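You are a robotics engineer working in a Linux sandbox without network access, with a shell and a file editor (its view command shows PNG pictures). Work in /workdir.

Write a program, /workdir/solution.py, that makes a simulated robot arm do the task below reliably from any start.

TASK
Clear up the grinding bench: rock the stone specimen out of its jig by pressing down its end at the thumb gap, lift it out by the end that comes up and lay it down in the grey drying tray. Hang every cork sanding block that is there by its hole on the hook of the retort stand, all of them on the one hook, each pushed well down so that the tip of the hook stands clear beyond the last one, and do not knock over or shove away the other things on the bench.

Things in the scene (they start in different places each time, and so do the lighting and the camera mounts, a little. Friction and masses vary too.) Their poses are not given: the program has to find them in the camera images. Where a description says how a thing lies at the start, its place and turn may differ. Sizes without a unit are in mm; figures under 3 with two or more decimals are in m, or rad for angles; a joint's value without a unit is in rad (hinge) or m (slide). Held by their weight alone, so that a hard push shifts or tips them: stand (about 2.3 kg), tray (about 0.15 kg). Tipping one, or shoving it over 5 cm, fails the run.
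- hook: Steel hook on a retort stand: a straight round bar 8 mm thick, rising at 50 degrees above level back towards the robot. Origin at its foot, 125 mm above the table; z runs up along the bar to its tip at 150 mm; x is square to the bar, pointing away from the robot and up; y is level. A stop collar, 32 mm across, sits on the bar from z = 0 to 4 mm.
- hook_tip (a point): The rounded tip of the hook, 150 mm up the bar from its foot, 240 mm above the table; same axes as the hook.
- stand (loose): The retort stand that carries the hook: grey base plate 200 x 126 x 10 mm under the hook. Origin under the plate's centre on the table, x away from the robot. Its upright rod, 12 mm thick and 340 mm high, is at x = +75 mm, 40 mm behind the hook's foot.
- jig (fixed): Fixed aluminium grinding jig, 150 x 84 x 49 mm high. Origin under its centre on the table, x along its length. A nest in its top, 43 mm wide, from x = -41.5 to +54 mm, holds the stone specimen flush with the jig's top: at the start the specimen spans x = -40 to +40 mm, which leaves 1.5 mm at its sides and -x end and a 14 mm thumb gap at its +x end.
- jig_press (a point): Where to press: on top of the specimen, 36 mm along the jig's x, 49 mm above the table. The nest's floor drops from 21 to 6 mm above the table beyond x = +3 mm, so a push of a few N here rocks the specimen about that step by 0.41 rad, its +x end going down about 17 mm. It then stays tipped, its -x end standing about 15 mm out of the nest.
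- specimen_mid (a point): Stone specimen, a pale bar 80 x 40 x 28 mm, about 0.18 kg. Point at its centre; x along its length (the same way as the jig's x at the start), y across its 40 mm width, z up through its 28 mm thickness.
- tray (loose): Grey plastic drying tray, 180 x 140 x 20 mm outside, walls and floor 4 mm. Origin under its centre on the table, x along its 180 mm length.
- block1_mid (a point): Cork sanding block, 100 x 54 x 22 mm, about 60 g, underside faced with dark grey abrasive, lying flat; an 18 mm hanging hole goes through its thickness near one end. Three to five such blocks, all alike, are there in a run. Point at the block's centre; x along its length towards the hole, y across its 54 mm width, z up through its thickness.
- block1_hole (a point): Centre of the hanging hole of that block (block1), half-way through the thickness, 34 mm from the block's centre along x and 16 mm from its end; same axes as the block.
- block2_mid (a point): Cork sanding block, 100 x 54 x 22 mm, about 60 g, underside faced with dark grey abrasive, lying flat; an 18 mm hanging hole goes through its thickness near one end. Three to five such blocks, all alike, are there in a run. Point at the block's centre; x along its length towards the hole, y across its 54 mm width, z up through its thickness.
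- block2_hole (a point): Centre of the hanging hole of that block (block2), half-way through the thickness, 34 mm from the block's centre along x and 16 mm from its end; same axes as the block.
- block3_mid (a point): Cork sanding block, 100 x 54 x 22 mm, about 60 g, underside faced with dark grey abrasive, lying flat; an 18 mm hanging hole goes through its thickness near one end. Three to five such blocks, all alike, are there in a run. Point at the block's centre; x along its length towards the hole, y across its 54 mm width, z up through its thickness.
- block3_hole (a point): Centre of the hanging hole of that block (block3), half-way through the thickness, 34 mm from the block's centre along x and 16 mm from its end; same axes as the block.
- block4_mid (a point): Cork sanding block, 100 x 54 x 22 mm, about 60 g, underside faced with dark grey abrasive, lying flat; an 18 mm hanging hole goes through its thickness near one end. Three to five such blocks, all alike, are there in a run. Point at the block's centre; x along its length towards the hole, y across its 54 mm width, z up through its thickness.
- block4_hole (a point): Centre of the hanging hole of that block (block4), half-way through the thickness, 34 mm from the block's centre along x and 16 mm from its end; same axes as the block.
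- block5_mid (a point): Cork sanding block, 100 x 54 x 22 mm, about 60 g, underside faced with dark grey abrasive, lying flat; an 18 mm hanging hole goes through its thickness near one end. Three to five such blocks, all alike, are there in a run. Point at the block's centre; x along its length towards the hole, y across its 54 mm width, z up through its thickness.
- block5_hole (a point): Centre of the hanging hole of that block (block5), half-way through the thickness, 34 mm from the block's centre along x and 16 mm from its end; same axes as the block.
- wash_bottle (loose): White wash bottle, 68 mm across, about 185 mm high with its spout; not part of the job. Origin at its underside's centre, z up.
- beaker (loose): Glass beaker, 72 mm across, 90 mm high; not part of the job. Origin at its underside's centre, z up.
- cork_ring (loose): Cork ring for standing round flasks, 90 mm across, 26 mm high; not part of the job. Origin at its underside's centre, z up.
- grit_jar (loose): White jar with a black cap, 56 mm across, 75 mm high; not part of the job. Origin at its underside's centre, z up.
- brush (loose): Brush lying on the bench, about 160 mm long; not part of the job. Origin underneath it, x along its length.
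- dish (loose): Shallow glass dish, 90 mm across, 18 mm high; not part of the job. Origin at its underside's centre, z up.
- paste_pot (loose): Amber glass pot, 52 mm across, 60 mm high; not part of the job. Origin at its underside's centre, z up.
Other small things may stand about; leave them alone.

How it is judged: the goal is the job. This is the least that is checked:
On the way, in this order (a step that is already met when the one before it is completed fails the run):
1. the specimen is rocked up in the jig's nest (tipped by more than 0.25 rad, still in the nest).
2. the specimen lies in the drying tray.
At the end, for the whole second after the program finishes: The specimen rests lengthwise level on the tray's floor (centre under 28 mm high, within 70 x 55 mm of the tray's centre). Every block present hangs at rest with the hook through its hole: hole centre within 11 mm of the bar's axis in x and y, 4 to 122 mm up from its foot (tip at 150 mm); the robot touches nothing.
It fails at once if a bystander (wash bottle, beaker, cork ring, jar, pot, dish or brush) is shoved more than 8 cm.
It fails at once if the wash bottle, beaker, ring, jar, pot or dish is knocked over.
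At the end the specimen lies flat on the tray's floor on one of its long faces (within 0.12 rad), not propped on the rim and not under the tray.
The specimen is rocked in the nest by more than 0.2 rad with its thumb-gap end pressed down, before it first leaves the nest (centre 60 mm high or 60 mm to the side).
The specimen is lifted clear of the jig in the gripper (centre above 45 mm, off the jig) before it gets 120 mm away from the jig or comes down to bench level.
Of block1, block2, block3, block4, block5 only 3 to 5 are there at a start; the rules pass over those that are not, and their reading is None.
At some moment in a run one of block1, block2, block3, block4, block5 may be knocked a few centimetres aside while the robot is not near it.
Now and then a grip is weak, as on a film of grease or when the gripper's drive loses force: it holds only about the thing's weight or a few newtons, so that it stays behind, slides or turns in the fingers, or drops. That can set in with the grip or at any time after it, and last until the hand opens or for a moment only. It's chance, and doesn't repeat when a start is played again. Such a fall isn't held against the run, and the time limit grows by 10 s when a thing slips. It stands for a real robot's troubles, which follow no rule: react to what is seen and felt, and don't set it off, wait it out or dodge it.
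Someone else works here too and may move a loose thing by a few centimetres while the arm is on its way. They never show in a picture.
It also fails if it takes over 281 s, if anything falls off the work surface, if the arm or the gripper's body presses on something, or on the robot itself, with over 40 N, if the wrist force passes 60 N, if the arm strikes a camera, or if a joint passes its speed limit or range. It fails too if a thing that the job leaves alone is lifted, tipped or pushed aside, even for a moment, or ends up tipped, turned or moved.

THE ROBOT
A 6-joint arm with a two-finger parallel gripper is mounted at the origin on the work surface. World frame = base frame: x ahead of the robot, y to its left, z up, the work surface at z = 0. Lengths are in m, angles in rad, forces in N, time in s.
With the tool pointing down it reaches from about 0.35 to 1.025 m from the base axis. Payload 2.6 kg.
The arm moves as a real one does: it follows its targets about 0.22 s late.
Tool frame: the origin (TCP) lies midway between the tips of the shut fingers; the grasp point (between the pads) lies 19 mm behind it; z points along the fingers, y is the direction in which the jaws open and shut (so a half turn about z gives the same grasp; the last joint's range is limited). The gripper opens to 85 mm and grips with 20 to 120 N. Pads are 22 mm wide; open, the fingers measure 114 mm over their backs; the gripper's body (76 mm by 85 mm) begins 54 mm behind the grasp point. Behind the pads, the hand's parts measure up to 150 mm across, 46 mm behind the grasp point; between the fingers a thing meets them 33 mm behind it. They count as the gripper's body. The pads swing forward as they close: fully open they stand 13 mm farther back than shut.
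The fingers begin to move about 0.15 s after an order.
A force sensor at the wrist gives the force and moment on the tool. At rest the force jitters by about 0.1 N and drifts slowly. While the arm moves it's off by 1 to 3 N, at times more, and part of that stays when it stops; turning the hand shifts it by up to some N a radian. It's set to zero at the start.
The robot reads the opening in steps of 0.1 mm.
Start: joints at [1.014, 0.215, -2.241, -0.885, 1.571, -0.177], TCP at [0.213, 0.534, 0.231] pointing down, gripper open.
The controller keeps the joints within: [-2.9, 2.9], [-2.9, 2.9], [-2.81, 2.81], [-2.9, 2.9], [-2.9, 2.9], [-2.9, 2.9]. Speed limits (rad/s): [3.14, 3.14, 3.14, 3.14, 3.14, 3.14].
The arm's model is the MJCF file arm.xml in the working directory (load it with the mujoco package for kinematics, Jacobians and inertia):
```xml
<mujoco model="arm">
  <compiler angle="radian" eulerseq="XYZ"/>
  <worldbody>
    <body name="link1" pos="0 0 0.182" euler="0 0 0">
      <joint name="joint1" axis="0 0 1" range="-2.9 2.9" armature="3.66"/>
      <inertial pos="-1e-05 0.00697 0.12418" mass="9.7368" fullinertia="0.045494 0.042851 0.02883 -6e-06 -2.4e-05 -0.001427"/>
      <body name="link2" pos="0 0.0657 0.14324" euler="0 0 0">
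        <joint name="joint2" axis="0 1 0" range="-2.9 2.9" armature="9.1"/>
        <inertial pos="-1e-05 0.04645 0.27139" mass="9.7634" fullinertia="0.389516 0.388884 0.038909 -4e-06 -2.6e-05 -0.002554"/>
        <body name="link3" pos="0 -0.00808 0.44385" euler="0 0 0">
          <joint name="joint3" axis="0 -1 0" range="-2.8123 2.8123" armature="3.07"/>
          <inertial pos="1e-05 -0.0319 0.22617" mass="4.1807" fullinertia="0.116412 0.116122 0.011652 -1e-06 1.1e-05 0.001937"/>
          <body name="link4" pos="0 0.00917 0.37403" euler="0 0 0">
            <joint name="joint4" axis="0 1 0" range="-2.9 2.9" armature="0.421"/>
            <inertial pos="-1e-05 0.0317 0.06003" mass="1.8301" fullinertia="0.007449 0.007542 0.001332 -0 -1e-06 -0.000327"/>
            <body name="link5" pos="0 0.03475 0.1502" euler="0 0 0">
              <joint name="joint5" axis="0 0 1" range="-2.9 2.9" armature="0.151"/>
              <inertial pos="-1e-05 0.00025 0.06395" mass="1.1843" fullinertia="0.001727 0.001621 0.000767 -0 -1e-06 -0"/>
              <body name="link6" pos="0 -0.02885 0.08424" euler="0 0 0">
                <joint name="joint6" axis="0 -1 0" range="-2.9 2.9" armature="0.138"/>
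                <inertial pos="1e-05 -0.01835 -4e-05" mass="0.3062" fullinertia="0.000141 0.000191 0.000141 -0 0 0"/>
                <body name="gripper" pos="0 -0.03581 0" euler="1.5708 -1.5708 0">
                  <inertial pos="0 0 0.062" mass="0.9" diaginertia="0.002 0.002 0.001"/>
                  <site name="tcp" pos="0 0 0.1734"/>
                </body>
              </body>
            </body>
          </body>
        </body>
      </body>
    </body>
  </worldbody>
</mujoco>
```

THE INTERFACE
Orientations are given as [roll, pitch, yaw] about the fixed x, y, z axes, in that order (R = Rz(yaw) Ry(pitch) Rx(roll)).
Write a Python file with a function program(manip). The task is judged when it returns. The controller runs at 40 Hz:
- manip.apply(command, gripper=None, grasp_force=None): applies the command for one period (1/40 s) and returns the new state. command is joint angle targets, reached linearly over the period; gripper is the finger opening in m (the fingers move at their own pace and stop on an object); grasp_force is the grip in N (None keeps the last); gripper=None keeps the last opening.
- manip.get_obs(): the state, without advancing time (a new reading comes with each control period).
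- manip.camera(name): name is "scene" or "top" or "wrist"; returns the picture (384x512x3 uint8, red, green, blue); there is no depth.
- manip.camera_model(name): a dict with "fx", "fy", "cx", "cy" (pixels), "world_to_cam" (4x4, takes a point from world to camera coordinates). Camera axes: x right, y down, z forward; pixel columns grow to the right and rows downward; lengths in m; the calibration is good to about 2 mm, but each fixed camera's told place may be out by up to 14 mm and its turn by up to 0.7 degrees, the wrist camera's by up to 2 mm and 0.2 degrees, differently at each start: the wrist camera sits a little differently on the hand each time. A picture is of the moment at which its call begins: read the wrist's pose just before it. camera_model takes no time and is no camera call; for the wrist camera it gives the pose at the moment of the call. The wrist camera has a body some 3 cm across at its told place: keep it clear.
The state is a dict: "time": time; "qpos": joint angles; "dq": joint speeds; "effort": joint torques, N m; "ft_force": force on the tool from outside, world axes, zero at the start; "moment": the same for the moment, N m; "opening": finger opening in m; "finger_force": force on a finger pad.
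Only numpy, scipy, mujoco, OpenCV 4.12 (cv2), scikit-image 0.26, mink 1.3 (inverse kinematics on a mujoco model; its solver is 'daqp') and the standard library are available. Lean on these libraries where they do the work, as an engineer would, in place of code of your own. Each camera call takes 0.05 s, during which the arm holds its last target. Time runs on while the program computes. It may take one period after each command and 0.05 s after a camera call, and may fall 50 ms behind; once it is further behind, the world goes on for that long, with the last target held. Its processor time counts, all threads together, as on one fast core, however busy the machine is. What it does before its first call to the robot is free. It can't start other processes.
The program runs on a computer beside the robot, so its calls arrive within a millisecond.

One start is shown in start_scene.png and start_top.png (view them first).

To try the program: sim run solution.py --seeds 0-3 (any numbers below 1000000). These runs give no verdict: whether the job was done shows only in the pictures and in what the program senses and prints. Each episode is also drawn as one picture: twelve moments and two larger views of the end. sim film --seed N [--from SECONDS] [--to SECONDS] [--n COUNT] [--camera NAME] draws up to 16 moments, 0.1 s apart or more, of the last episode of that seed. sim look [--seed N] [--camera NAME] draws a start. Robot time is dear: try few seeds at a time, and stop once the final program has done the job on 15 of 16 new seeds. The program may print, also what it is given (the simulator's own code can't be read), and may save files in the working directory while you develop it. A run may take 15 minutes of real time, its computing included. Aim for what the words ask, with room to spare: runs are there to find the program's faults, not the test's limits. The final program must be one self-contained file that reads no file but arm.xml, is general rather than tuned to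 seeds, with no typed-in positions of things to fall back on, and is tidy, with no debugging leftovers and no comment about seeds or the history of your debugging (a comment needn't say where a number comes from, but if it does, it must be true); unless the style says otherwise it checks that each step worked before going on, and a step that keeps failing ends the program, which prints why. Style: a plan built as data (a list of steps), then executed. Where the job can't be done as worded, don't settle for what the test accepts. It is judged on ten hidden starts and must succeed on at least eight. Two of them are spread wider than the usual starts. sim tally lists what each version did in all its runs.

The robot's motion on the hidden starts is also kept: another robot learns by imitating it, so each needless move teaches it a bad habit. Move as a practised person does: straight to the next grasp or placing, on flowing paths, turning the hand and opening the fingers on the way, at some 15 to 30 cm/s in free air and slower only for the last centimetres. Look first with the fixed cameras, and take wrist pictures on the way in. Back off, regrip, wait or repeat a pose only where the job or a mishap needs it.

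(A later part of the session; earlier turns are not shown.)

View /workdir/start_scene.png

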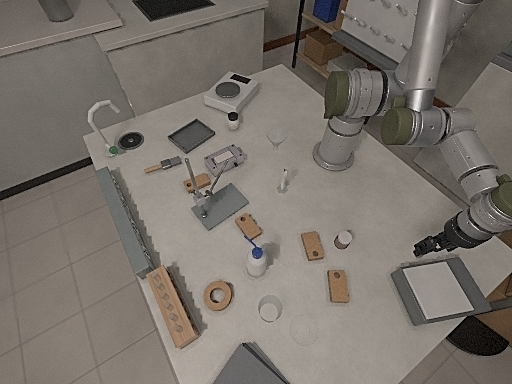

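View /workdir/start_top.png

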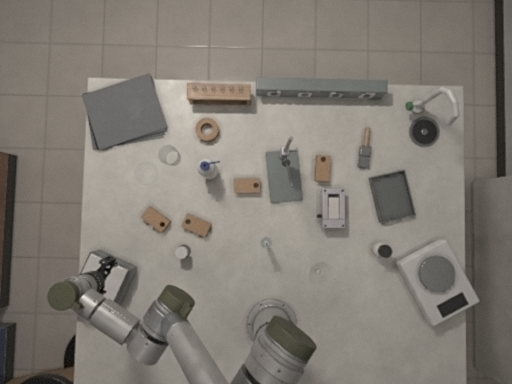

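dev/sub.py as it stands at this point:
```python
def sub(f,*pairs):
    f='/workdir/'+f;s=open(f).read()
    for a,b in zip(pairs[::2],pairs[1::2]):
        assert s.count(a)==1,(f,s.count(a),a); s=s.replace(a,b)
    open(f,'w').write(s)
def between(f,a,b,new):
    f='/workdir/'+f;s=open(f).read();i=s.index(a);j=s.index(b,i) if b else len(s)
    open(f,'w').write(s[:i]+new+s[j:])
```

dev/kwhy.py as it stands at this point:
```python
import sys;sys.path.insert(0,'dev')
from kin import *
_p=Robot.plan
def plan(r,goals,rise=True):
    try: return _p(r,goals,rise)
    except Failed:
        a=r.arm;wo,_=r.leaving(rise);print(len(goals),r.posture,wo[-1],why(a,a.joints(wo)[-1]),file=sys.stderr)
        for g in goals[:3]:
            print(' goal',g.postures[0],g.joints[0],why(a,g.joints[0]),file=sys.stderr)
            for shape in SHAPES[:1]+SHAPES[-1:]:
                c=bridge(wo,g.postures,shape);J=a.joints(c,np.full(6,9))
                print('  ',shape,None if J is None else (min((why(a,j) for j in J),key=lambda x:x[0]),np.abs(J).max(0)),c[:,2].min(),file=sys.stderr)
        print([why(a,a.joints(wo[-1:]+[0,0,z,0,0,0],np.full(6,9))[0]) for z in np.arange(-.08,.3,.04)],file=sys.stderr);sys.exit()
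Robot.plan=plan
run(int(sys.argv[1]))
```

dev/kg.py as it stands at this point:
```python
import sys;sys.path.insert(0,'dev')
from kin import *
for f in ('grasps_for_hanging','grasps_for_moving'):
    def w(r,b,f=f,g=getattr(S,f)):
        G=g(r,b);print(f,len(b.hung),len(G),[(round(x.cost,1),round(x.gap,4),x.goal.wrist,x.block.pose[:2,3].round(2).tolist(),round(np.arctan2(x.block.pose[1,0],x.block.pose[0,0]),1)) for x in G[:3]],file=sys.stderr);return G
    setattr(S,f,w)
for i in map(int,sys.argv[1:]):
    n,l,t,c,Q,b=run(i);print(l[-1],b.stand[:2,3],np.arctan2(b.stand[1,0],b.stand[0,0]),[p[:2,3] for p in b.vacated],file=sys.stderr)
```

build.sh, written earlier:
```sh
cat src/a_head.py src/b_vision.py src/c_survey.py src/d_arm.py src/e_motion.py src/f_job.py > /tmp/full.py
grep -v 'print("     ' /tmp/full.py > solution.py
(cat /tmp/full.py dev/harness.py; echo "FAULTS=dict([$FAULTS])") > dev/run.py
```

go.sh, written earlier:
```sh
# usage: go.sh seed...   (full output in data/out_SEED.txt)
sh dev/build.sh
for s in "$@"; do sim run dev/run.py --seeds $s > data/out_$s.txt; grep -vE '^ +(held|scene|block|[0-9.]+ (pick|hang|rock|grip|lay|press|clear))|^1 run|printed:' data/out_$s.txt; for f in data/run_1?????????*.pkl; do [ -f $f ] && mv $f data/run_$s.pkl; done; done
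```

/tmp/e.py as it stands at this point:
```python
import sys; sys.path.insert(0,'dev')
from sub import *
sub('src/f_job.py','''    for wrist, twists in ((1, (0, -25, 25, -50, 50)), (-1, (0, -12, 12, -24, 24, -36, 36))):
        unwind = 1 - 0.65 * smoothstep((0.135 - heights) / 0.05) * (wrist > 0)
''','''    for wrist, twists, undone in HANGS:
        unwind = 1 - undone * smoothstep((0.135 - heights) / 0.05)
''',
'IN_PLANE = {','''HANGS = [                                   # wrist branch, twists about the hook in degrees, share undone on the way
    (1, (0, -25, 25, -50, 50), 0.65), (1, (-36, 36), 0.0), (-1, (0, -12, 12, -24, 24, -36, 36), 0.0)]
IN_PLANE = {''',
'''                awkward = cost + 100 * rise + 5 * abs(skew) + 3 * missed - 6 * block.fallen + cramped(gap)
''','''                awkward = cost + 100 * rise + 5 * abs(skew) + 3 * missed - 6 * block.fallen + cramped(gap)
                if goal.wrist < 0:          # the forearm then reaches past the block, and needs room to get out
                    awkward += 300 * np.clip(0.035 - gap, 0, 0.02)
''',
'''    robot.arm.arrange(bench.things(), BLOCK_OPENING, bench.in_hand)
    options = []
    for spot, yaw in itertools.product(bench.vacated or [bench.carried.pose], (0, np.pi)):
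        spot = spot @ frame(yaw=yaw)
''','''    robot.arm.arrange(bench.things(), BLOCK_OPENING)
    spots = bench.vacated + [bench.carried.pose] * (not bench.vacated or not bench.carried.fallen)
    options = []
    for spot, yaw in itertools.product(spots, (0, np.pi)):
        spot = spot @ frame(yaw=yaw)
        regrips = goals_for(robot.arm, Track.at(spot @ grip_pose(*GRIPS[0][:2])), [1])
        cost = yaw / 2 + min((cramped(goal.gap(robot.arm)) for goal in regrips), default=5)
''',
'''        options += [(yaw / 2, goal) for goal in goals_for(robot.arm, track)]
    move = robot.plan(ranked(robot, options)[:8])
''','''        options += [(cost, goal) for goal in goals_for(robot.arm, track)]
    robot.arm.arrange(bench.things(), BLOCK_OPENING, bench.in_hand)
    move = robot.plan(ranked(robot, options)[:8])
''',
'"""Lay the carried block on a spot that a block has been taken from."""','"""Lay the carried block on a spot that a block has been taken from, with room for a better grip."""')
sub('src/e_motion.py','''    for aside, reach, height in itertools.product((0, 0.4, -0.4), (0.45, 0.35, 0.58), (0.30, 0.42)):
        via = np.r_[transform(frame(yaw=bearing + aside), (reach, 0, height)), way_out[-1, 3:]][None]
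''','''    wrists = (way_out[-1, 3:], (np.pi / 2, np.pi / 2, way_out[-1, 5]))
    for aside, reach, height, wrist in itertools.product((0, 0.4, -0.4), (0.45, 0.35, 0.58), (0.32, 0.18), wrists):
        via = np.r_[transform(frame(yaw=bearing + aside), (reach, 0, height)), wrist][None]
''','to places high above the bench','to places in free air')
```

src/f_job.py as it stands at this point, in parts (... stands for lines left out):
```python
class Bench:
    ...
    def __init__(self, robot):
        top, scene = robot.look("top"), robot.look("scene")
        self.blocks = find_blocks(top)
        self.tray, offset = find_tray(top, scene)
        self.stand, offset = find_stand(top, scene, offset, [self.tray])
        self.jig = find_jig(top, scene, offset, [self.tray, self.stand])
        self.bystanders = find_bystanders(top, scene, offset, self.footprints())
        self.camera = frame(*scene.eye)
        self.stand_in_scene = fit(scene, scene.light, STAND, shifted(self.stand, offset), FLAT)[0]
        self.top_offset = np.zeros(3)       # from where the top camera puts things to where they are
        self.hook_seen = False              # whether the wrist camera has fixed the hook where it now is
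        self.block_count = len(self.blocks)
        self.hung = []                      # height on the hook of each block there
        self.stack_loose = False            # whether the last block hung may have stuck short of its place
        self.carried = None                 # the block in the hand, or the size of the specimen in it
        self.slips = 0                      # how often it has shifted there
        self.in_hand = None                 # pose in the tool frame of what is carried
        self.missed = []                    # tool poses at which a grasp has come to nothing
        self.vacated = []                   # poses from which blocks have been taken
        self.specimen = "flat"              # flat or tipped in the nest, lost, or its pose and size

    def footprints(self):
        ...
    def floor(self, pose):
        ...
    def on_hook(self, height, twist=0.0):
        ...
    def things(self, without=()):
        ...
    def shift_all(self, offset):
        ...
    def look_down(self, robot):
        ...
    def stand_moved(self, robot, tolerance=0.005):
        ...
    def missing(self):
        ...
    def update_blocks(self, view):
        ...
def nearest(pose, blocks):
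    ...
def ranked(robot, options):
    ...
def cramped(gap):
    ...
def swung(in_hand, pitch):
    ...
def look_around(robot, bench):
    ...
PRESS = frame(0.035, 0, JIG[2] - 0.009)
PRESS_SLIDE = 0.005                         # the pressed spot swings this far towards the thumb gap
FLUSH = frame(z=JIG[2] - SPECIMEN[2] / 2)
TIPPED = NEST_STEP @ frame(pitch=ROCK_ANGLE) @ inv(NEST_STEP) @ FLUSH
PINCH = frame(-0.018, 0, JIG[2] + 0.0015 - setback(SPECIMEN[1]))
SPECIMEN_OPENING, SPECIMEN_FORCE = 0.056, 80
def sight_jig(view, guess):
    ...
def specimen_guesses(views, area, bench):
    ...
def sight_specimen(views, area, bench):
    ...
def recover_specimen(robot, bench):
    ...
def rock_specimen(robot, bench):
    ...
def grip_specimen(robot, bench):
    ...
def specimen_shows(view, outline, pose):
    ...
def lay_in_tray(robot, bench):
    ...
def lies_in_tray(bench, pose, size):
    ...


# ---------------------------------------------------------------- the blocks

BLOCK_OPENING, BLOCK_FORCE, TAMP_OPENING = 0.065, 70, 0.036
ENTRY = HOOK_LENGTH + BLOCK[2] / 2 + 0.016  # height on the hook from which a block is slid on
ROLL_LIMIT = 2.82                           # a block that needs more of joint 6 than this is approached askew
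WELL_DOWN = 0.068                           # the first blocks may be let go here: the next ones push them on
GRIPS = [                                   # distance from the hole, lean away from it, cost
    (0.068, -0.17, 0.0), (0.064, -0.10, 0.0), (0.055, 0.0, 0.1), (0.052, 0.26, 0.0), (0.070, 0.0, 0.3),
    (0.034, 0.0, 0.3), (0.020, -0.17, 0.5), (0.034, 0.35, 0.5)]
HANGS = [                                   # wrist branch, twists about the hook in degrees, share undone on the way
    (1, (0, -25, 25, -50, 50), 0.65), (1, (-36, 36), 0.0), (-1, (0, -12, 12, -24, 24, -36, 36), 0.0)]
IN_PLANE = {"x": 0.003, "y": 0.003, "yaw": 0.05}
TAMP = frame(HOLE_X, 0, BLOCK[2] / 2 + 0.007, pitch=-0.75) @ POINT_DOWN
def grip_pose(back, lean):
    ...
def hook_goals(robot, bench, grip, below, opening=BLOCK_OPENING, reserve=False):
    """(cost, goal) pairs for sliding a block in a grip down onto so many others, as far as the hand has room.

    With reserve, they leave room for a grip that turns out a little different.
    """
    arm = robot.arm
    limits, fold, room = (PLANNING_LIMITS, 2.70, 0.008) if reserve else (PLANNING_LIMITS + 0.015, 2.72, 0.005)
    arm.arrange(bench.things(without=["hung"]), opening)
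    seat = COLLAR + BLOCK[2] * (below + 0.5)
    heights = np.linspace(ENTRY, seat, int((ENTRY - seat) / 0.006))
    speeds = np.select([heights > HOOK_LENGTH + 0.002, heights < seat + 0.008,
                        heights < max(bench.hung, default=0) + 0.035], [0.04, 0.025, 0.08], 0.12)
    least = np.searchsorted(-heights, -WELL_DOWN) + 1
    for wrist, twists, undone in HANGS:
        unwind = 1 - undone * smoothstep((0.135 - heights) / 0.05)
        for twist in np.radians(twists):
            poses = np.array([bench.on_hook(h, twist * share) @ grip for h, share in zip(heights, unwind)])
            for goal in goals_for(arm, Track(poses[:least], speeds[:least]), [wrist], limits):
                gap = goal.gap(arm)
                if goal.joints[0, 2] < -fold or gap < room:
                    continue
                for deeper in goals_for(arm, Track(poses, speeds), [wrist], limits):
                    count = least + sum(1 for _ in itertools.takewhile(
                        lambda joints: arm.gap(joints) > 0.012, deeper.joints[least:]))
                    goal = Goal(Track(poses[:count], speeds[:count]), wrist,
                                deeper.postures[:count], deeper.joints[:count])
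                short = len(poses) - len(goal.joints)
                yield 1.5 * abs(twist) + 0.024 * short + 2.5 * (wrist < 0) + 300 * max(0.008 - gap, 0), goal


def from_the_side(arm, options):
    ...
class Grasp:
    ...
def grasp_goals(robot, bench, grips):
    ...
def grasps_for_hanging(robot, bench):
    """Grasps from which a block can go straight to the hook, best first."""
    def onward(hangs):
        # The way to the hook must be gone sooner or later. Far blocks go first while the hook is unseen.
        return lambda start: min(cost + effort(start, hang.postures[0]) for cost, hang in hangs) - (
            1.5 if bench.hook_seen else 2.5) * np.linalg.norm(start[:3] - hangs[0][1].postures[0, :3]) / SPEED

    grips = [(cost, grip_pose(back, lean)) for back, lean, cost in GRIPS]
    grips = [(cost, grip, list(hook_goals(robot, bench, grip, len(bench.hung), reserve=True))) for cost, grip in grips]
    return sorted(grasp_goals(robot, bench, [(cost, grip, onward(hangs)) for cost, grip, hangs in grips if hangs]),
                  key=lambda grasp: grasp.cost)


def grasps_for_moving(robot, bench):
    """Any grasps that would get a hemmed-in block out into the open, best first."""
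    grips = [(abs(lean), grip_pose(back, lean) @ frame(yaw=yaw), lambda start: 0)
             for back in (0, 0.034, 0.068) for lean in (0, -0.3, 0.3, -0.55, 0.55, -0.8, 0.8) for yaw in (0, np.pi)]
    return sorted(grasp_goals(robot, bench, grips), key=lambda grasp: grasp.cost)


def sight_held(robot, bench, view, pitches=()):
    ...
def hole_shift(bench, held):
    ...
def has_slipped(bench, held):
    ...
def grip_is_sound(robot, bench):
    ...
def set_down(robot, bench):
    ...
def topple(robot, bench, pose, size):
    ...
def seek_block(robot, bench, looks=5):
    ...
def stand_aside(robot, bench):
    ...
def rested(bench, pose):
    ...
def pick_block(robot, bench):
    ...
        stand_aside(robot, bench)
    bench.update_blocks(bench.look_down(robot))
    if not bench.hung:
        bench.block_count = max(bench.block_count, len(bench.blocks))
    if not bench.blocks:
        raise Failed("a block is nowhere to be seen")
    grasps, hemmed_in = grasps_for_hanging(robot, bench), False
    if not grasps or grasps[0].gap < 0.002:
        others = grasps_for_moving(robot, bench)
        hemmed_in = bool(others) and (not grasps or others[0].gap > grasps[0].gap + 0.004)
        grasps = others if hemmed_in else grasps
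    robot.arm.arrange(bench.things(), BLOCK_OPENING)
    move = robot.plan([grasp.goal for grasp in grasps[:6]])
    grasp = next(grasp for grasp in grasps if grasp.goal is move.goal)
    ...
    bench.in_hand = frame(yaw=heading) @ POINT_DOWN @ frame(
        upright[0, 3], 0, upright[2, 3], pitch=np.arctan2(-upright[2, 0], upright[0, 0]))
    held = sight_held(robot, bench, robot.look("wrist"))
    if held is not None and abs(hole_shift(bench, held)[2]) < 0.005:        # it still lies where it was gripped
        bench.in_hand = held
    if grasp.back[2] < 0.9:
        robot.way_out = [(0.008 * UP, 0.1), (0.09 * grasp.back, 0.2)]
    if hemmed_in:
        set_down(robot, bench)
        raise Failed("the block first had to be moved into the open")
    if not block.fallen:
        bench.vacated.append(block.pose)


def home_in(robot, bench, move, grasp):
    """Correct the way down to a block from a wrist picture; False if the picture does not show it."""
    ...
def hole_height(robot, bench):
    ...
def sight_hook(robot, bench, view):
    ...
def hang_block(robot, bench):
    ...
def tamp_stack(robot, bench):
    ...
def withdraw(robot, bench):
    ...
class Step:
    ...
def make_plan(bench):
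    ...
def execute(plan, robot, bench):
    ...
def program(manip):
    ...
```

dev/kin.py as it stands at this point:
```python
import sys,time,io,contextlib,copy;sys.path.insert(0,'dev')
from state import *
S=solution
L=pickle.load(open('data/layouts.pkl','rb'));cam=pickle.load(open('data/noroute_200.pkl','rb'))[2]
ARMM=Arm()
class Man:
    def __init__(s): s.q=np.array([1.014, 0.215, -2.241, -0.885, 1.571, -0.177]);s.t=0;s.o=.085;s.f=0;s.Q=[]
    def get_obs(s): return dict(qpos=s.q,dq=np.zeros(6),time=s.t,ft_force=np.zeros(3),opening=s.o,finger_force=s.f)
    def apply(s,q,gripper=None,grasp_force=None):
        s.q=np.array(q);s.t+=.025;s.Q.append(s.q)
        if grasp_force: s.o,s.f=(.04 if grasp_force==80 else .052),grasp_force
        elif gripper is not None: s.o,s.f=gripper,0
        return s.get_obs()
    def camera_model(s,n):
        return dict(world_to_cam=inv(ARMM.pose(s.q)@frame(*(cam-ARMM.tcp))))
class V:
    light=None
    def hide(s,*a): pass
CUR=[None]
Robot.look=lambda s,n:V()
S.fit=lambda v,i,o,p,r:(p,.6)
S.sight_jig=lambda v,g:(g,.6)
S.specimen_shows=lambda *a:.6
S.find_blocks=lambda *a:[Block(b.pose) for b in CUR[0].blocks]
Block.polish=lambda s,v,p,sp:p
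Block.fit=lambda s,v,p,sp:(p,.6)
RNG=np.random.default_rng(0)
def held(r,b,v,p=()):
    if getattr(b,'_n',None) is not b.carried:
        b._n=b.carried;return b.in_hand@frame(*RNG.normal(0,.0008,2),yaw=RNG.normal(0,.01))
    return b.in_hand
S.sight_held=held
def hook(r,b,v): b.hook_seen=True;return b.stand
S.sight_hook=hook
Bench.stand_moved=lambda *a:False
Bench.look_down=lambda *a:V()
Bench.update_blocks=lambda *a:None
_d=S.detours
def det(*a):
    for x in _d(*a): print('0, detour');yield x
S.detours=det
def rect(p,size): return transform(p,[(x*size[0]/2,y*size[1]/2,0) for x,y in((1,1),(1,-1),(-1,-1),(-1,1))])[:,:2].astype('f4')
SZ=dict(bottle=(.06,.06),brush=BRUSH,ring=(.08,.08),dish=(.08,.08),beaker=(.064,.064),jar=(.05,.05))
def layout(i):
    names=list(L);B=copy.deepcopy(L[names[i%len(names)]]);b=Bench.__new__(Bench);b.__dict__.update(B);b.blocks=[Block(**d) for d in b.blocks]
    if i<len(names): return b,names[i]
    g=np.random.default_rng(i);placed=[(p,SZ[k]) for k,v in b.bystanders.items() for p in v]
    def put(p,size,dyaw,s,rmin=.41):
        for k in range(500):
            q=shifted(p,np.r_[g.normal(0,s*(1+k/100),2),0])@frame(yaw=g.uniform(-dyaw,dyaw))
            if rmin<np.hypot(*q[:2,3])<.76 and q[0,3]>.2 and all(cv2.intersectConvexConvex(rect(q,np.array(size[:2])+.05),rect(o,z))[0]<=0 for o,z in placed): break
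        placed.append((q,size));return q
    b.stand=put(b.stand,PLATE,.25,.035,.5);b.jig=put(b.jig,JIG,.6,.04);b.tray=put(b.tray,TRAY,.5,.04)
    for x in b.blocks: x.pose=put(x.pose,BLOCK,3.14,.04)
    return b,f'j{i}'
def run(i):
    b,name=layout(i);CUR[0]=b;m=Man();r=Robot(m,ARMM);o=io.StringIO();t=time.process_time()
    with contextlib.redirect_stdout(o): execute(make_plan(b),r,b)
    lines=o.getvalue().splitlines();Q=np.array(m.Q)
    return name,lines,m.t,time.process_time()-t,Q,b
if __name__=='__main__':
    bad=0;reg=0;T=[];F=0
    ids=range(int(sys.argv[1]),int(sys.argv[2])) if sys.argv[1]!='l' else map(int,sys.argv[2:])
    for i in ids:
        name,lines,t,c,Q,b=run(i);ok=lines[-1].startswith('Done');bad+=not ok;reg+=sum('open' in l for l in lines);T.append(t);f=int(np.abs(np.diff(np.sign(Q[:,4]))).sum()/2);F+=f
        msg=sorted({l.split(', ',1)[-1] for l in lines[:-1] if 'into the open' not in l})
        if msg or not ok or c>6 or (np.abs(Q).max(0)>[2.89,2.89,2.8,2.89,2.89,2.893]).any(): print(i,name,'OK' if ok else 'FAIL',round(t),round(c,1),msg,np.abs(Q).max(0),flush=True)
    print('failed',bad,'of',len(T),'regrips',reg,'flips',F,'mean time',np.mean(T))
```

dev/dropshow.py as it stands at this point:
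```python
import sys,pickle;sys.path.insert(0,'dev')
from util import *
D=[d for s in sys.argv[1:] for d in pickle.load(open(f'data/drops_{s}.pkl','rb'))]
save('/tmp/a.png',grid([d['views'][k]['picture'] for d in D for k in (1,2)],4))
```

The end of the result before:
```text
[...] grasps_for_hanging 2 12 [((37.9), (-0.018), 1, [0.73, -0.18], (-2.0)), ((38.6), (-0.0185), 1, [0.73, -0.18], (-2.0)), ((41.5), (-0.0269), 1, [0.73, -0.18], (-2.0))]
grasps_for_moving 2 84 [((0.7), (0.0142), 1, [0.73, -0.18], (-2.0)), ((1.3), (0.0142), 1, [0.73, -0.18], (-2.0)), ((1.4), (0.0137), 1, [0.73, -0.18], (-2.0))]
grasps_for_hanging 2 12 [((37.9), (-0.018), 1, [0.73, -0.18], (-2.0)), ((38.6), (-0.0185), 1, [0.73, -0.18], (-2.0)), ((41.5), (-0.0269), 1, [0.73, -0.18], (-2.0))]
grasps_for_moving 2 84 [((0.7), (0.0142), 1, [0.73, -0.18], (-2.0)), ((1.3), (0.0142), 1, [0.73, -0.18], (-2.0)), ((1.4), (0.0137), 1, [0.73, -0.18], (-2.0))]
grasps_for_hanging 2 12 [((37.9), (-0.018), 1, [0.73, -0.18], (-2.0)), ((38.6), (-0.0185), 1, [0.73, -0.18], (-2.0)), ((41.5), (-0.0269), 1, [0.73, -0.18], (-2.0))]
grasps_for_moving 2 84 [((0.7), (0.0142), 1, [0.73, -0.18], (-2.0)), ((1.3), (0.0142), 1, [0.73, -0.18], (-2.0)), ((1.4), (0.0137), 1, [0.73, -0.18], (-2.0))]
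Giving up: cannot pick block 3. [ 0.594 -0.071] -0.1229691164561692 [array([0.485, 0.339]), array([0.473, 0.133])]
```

```bash
cd /workdir && cat > /tmp/e.py <<'EOF'
import sys; sys.path.insert(0,'dev')
from sub import *
sub('src/f_job.py','''default=5)
''','''default=5)
        cost += 50 * any(distance(spot, other) < 0.03 and turn(spot, other) < 1 for other in bench.hemmed)
''',
'''        self.specimen = "flat" ''','''        self.hemmed = []                    # poses from which a block could not go straight to the hook
        self.specimen = "flat" ''',
'''    if hemmed_in:
        set_down''','''    if hemmed_in:
        bench.hemmed.append(block.pose)
        set_down''',
'''                  key=lambda grasp: grasp.cost)


def grasps_for_moving''','''                  key=lambda grasp: (grasp.gap < TIGHT, grasp.cost))


def grasps_for_moving''',
'grasps[0].gap < 0.002','grasps[0].gap < TIGHT',
'WELL_DOWN = 0.068 ','TIGHT = 0.002                               # with less clearance than this a block counts as hemmed in\nWELL_DOWN = 0.068 ')
sub('dev/kin.py',"    if i<len(names)","    b.hemmed=[]\n    if i<len(names)")
EOF
python /tmp/e.py; sh dev/build.sh; export OMP_NUM_THREADS=1 OPENBLAS_NUM_THREADS=1; python dev/kin.py l 408 444 289 557; python dev/kin.py 0 36;  python dev/kin.py 600 1200
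```

```text
408 j408 OK 44 4.9 ['detour'] [1.014 1.223 2.688 2.638 1.954 2.842]
failed 0 of 4 regrips 4 flips 19 mean time 45.006249999998516
failed 0 of 36 regrips 6 flips 75 mean time 41.35972222222094
711 j711 FAIL 43 15.3 ['pick block 5: there is no clear route'] [1.202 1.301 2.72  2.641 2.575 2.8  ]
796 j796 OK 33 5.2 ['detour'] [1.255 1.1   2.729 2.541 1.719 2.736]
1084 j1084 OK 36 3.3 ['detour'] [1.313 1.152 2.535 2.567 1.819 2.793]
1140 j1140 OK 52 4.4 ['detour'] [1.014 1.022 2.68  1.905 1.937 2.787]
failed 1 of 600 regrips 89 flips 1265 mean time 41.34141666666539
```

```bash
cd /workdir && export OMP_NUM_THREADS=1 OPENBLAS_NUM_THREADS=1; python dev/kwhy.py 711 2>&1 | sed 's/np.float64//g' | head -5;python dev/kg.py 711 2>&1 | sed 's/np.float64//g' | sed -n 5,7p; unset OMP_NUM_THREADS OPENBLAS_NUM_THREADS; sh dev/go.sh 200 202
```

```text
6 [ 0.512 -0.168  0.149  1.171  2.457 -1.311] [ 0.484 -0.177  0.184  1.252  2.481 -1.415] ((0.0288), ['hung', 'finger5'])
 goal [ 0.518  0.484  0.135  1.791  1.71  -2.588] [ 0.56   0.624 -1.749 -0.582  1.71  -2.588] (0.04, ['beaker', 'finger5'])
   (0.1, 0, 0, (0.0, 0.8)) (((-0.0077), ['link1:43', 'link3:49']), array([0.956, 1.037, 2.88 , 2.545, 2.479, 2.588])) 0.1421832719145851
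   (0.012, 0.2, -0.18, (0.3, 0.95)) None 0.1371731222930835
 goal [ 0.5    0.484  0.135  1.87   1.756 -2.603] [ 0.559  0.617 -1.721 -0.469  1.756 -2.603] (0.04, ['beaker', 'finger5'])
grasps_for_hanging 4 14 [((3.6), (0.0357), 1, [0.5, 0.48], (3.1)), ((4.1), (0.0262), 1, [0.5, 0.48], (3.1)), ((4.1), (0.0357), 1, [0.5, 0.48], (3.1))]
grasps_for_hanging 4 14 [((3.6), (0.0357), 1, [0.5, 0.48], (3.1)), ((4.1), (0.0262), 1, [0.5, 0.48], (3.1)), ((4.1), (0.0357), 1, [0.5, 0.48], (3.1))]
grasps_for_hanging 4 14 [((3.6), (0.0357), 1, [0.5, 0.48], (3.1)), ((4.1), (0.0262), 1, [0.5, 0.48], (3.1)), ((4.1), (0.0357), 1, [0.5, 0.48], (3.1))]
seed 200: ran (52.38 s, 1.97 s of it while the program computed)
  peaks (forces smoothed over 0.04 s; joint_speed as a share of its limit): {'wrist_N': 14.08, 'joint_speed': 0.64}
         specimen held 0.48 [0.38 0.4 ]
         laid 0.65 [0.004 0.001 0.018]
         gap 0.0381 False 1
         hook [ 0.0022 -0.0005  0.    ] 0.43 0.42
         hung 0.0686 0.015 False -1 [ 0.18  0.71 -1.44  1.97 -1.4  -2.67]
         gap 0.04 False 1
         hung 0.0642 0.037 False -1 [ 0.17  0.76 -1.39  2.05 -1.44 -2.67]
         gap 0.0204 False 1
         hung 0.0605 0.059 False -1 [ 0.22  0.51 -1.8   1.4  -1.21 -2.84]
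         gap 0.0299 False 1
         hung 0.0836 0.081 False -1 [ 0.29  0.5  -1.77  1.52 -1.17 -2.69]
    Done: the specimen is in the tray and 4 blocks are on the hook.
seed 200 drawn, picture: /workdir/pics/film_69_200.png
seed 202: ran (74.95 s, 3.2 s of it while the program computed)
  peaks (forces smoothed over 0.04 s; joint_speed as a share of its limit): {'wrist_N': 15.58, 'joint_speed': 0.65}; upsets: ['block1 knocked at 33.7 s']
         specimen held 0.62 [0.41 0.47]
         laid 0.73 [-0.006 -0.001  0.018]
         gap 0.0198 False 1
         hook [-0.0009  0.0022  0.    ] 0.7 0.7
         hook [ 0.0015 -0.0019 -0.    ] 0.64 0.65
         hung 0.0361 0.015 False -1 [-0.54  0.63 -1.7   1.52 -2.07  2.73]
         gap 0.0243 False 1
         hung 0.0384 0.037 False -1 [-0.54  0.62 -1.72  1.51 -2.06  2.75]
         gap 0.0132 False 1
         hung 0.067 0.059 False -1 [-0.49  0.75 -1.42  2.02 -1.87  2.65]
         gap 0.0329 False 1
         hung 0.0827 0.081 False -1 [-0.5   0.72 -1.44  2.04 -1.88  2.64]
         gap 0.0138 True 1
    64.4 s, pick block 5: the block first had to be moved into the open
         gap 0.04 False 1
         hung 0.1044 0.103 False -1 [-0.51  0.71 -1.42  2.12 -1.85  2.61]
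    Done: the specimen is in the tray and 5 blocks are on the hook.
seed 202 drawn, picture: /workdir/pics/film_70_202.png
```

```bash
cd /workdir && cat > /tmp/e.py <<'EOF'
import sys; sys.path.insert(0,'dev')
from sub import *
sub('src/f_job.py','for wrist, twists, undone in HANGS','for wrist, twists, undone, cost in HANGS',
'''HANGS = [                                   # wrist branch, twists about the hook in degrees, share undone on the way
    (1, (0, -25, 25, -50, 50), 0.65), (1, (-36, 36), 0.0), (-1, (0, -12, 12, -24, 24, -36, 36), 0.0)]''',
'''HANGS = [                                   # wrist branch, twists about the hook in degrees, share undone, cost
    (1, (0, -25, 25, -50, 50), 0.65, 0.0), (-1, (0, -12, 12, -24, 24, -36, 36), 0.0, 2.5), (1, (-36, 36), 0.0, 7.0)]''',
'yield 1.5 * abs(twist) + 0.024 * short + 2.5 * (wrist < 0) + 300','yield cost + 1.5 * abs(twist) + 0.024 * short + 300')
EOF
python /tmp/e.py; sh dev/build.sh; export OMP_NUM_THREADS=1 OPENBLAS_NUM_THREADS=1; python dev/kin.py l 711 557 408 207 796 1084 1140; python dev/kin.py 1200 1500; sim film --seed 200 --from 2 --to 14 --n 12
```

```text
711 j711 FAIL 43 24.1 ['pick block 5: there is no clear route'] [1.202 1.301 2.725 2.641 2.572 2.8  ]
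408 j408 OK 44 5.1 ['detour'] [1.014 1.223 2.688 2.638 1.954 2.849]
207 j207 OK 62 6.1 ['detour'] [1.016 1.014 2.758 2.189 2.024 2.632]
796 j796 OK 37 5.7 ['detour'] [1.254 1.084 2.519 2.541 1.747 2.751]
1084 j1084 OK 35 5.3 ['detour'] [1.313 1.152 2.535 2.567 1.819 2.814]
1140 j1140 OK 52 7.1 ['detour'] [1.014 1.022 2.68  1.902 1.937 2.796]
failed 1 of 7 regrips 4 flips 32 mean time 45.80714285714133
1281 j1281 OK 53 6.4 [] [1.014 1.065 2.729 2.164 2.11  2.747]
1421 j1421 OK 42 4.9 ['detour'] [1.014 1.136 2.757 2.68  1.685 2.814]
failed 0 of 300 regrips 44 flips 696 mean time 41.60708333333204
picture: /workdir/pics/part_5_200.png
```

View /workdir/pics/part_5_200.png

```bash
cd /workdir && export OMP_NUM_THREADS=1 OPENBLAS_NUM_THREADS=1; python - <<'EOF'
import sys;sys.path.insert(0,'dev')
from kin import *
b,_=layout(711);print(b.stand[:2,3],np.arctan2(b.stand[1,0],b.stand[0,0]))
EOF
```

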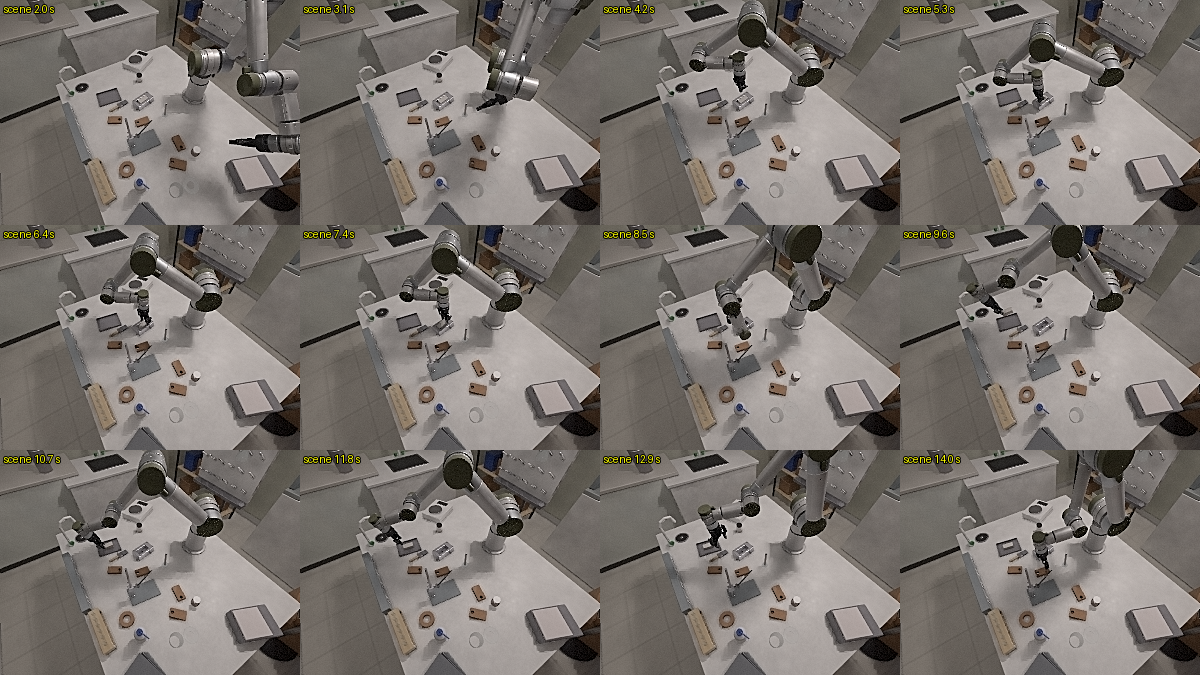

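```text
[ 0.555 -0.14 ] 0.29076441689113675
```

```bash
cd /workdir && awk 'length>120{print FNR": "length}' solution.py; md5sum solution.py; sim run solution.py --seeds 204-207
```

```text
408208c9b147a234d39587d4039c8fad  solution.py
seed 204: ran (58.42 s, 3.02 s of it while the program computed)
  peaks (forces smoothed over 0.04 s; joint_speed as a share of its limit): {'wrist_N': 8.72, 'joint_speed': 0.64}; upsets: ['block1 knocked at 23.8 s']
  printed:
    Done: the specimen is in the tray and 5 blocks are on the hook.
seed 205: ran (40.29 s, 1.69 s of it while the program computed)
  peaks (forces smoothed over 0.04 s; joint_speed as a share of its limit): {'wrist_N': 10.65, 'joint_speed': 0.64}; upsets: ['tray was moved 21 mm at 5.4 s', 'block2 knocked at 13.4 s']
  printed:
    Done: the specimen is in the tray and 3 blocks are on the hook.
seed 206: ran (61.53 s, 2.48 s of it while the program computed)
  peaks (forces smoothed over 0.04 s; joint_speed as a share of its limit): {'wrist_N': 16.18, 'joint_speed': 0.64}; upsets: ['tray was moved 22 mm at 10.0 s']
  printed:
    52.5 s, pick block 5: the block first had to be moved into the open
    Done: the specimen is in the tray and 5 blocks are on the hook.
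seed 207: ran (46.85 s, 2.35 s of it while the program computed)
  peaks (forces smoothed over 0.04 s; joint_speed as a share of its limit): {'wrist_N': 14.8, 'joint_speed': 0.64}; upsets: ['tray was moved 16 mm at 3.6 s']
  printed:
    37.0 s, pick block 3: the block first had to be moved into the open
    Done: the specimen is in the tray and 3 blocks are on the hook.
seed 204 drawn, picture: /workdir/pics/film_74_204.png
seed 205 drawn, picture: /workdir/pics/film_74_205.png
seed 206 drawn, picture: /workdir/pics/film_74_206.png
seed 207 drawn, picture: /workdir/pics/film_74_207.png
4 run
```

```bash
cd /workdir && cat > dev/ends.py <<'EOF'
import sys,glob,cv2,numpy as np,os
ims=[]
for s in sys.argv[1:]:
    f=max(glob.glob(f'pics/film_*_{s}.png'),key=os.path.getmtime);im=cv2.imread(f)
    last=cv2.resize(im[450:675,900:1200],(600,450),interpolation=cv2.INTER_CUBIC)
    row=np.hstack([im[675:1125],last]);cv2.putText(row,s,(10,440),0,1,(0,255,255),2);ims.append(row)
cv2.imwrite('/tmp/a.png',np.vstack(ims))
EOF
python dev/ends.py 204 205 206 207
```

View /tmp/a.png

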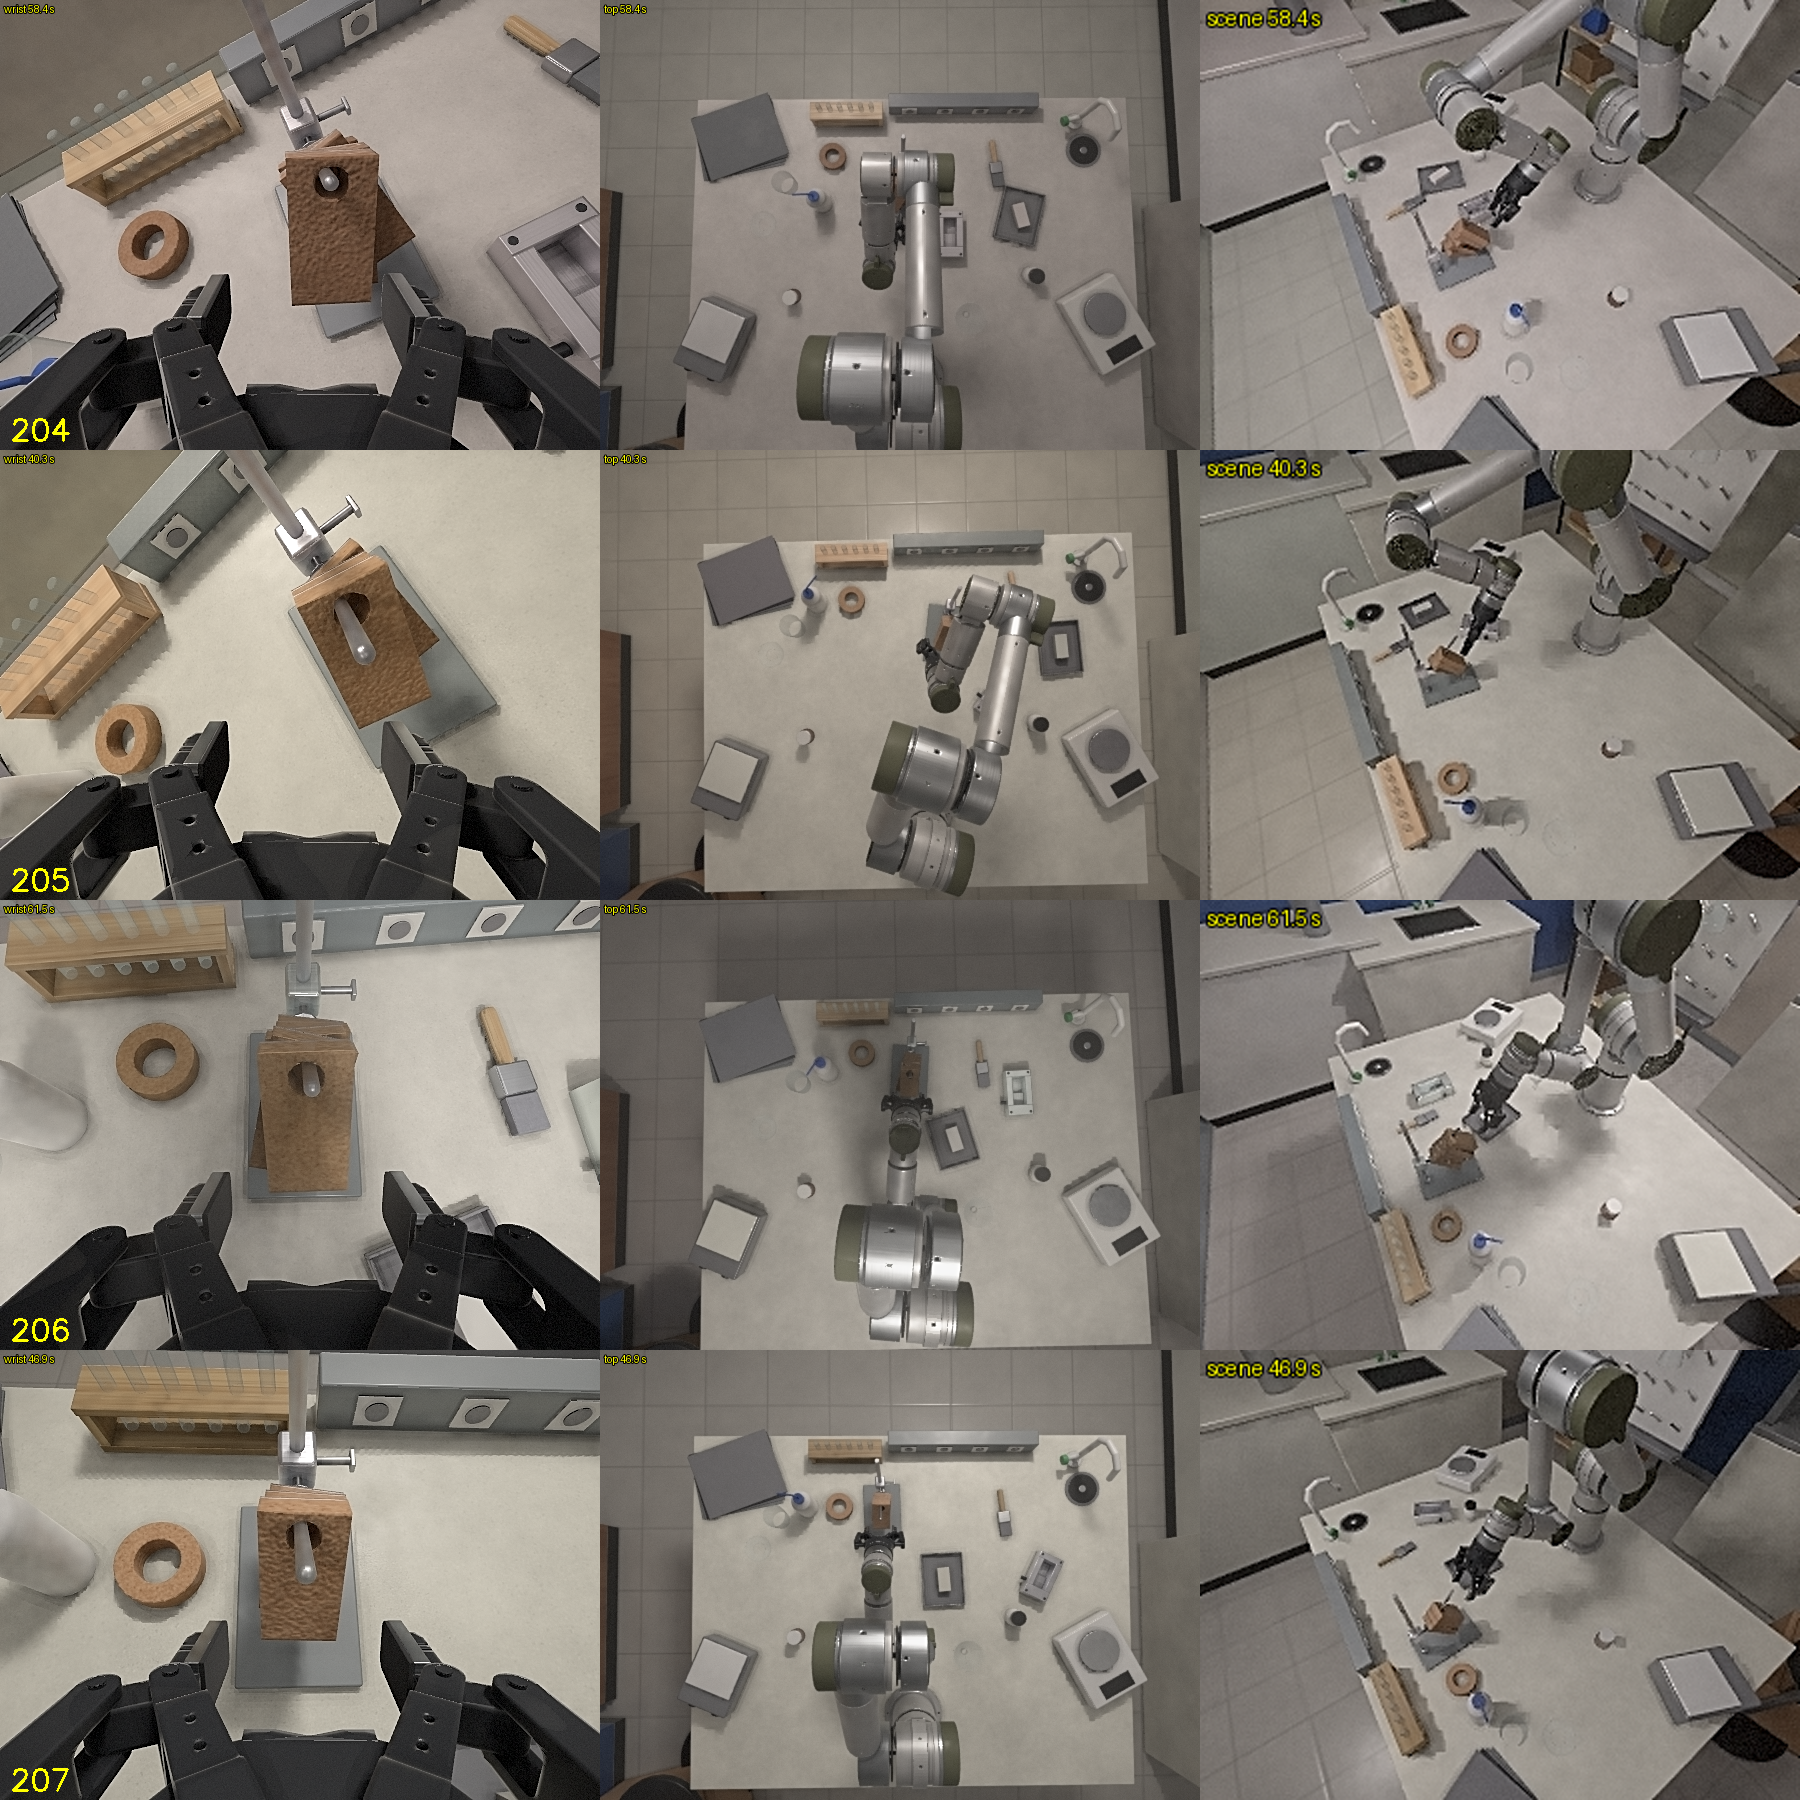

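```bash
cd /workdir && sim film --seed 205 --from 37.6 --to 40.3 --n 12 --camera wrist; sim look --seed 206 --camera top; sim look --seed 207 --camera top; ls -t pics | head -4
```

```text
picture: /workdir/pics/part_6_205.png
picture: /workdir/pics/look_4.png
picture: /workdir/pics/look_5.png
look_5.png
look_4.png
part_6_205.png
film_74_207.png
```

View /workdir/pics/part_6_205.png

```bash
cd /workdir && python -c "
import cv2,numpy as np
a=[cv2.imread(f'pics/look_{k}.png') for k in (4,5)];print(a[0].shape)
h,w=a[0].shape[:2]
cv2.imwrite('/tmp/a.png',np.hstack([cv2.resize(x[int(.2*h):int(.8*h),int(.15*w):int(.88*w)],(950,585),interpolation=cv2.INTER_CUBIC) for x in a]))"
```

View /tmp/a.png

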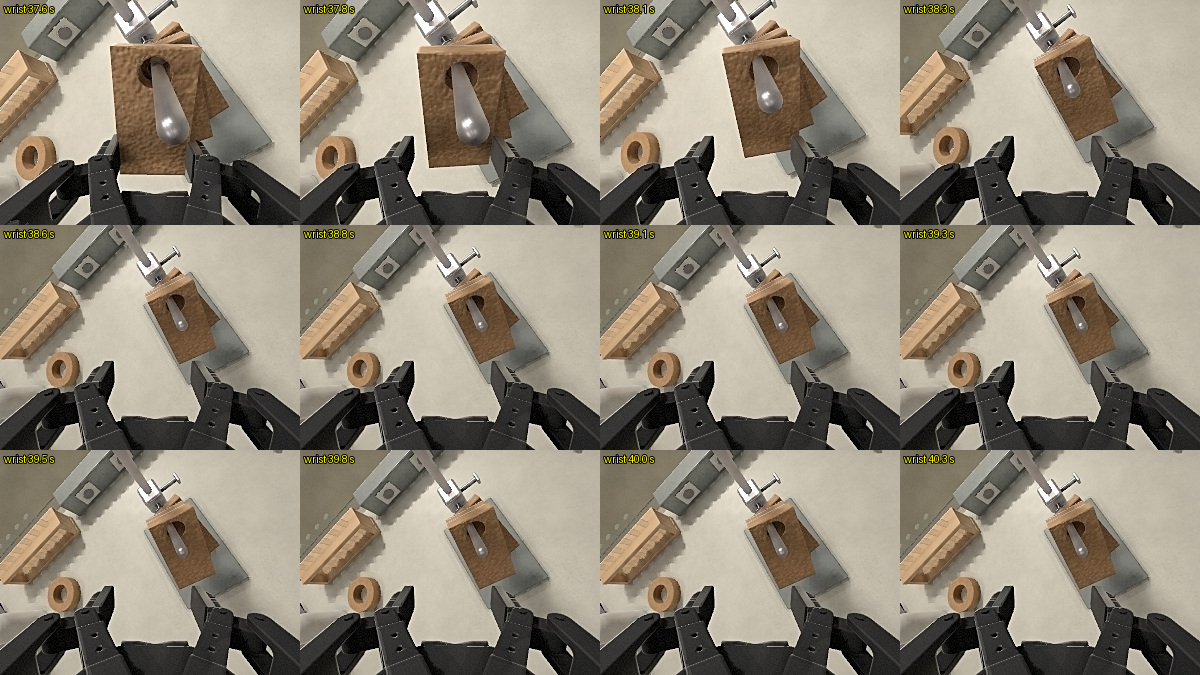

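```text
(384, 512, 3)
```

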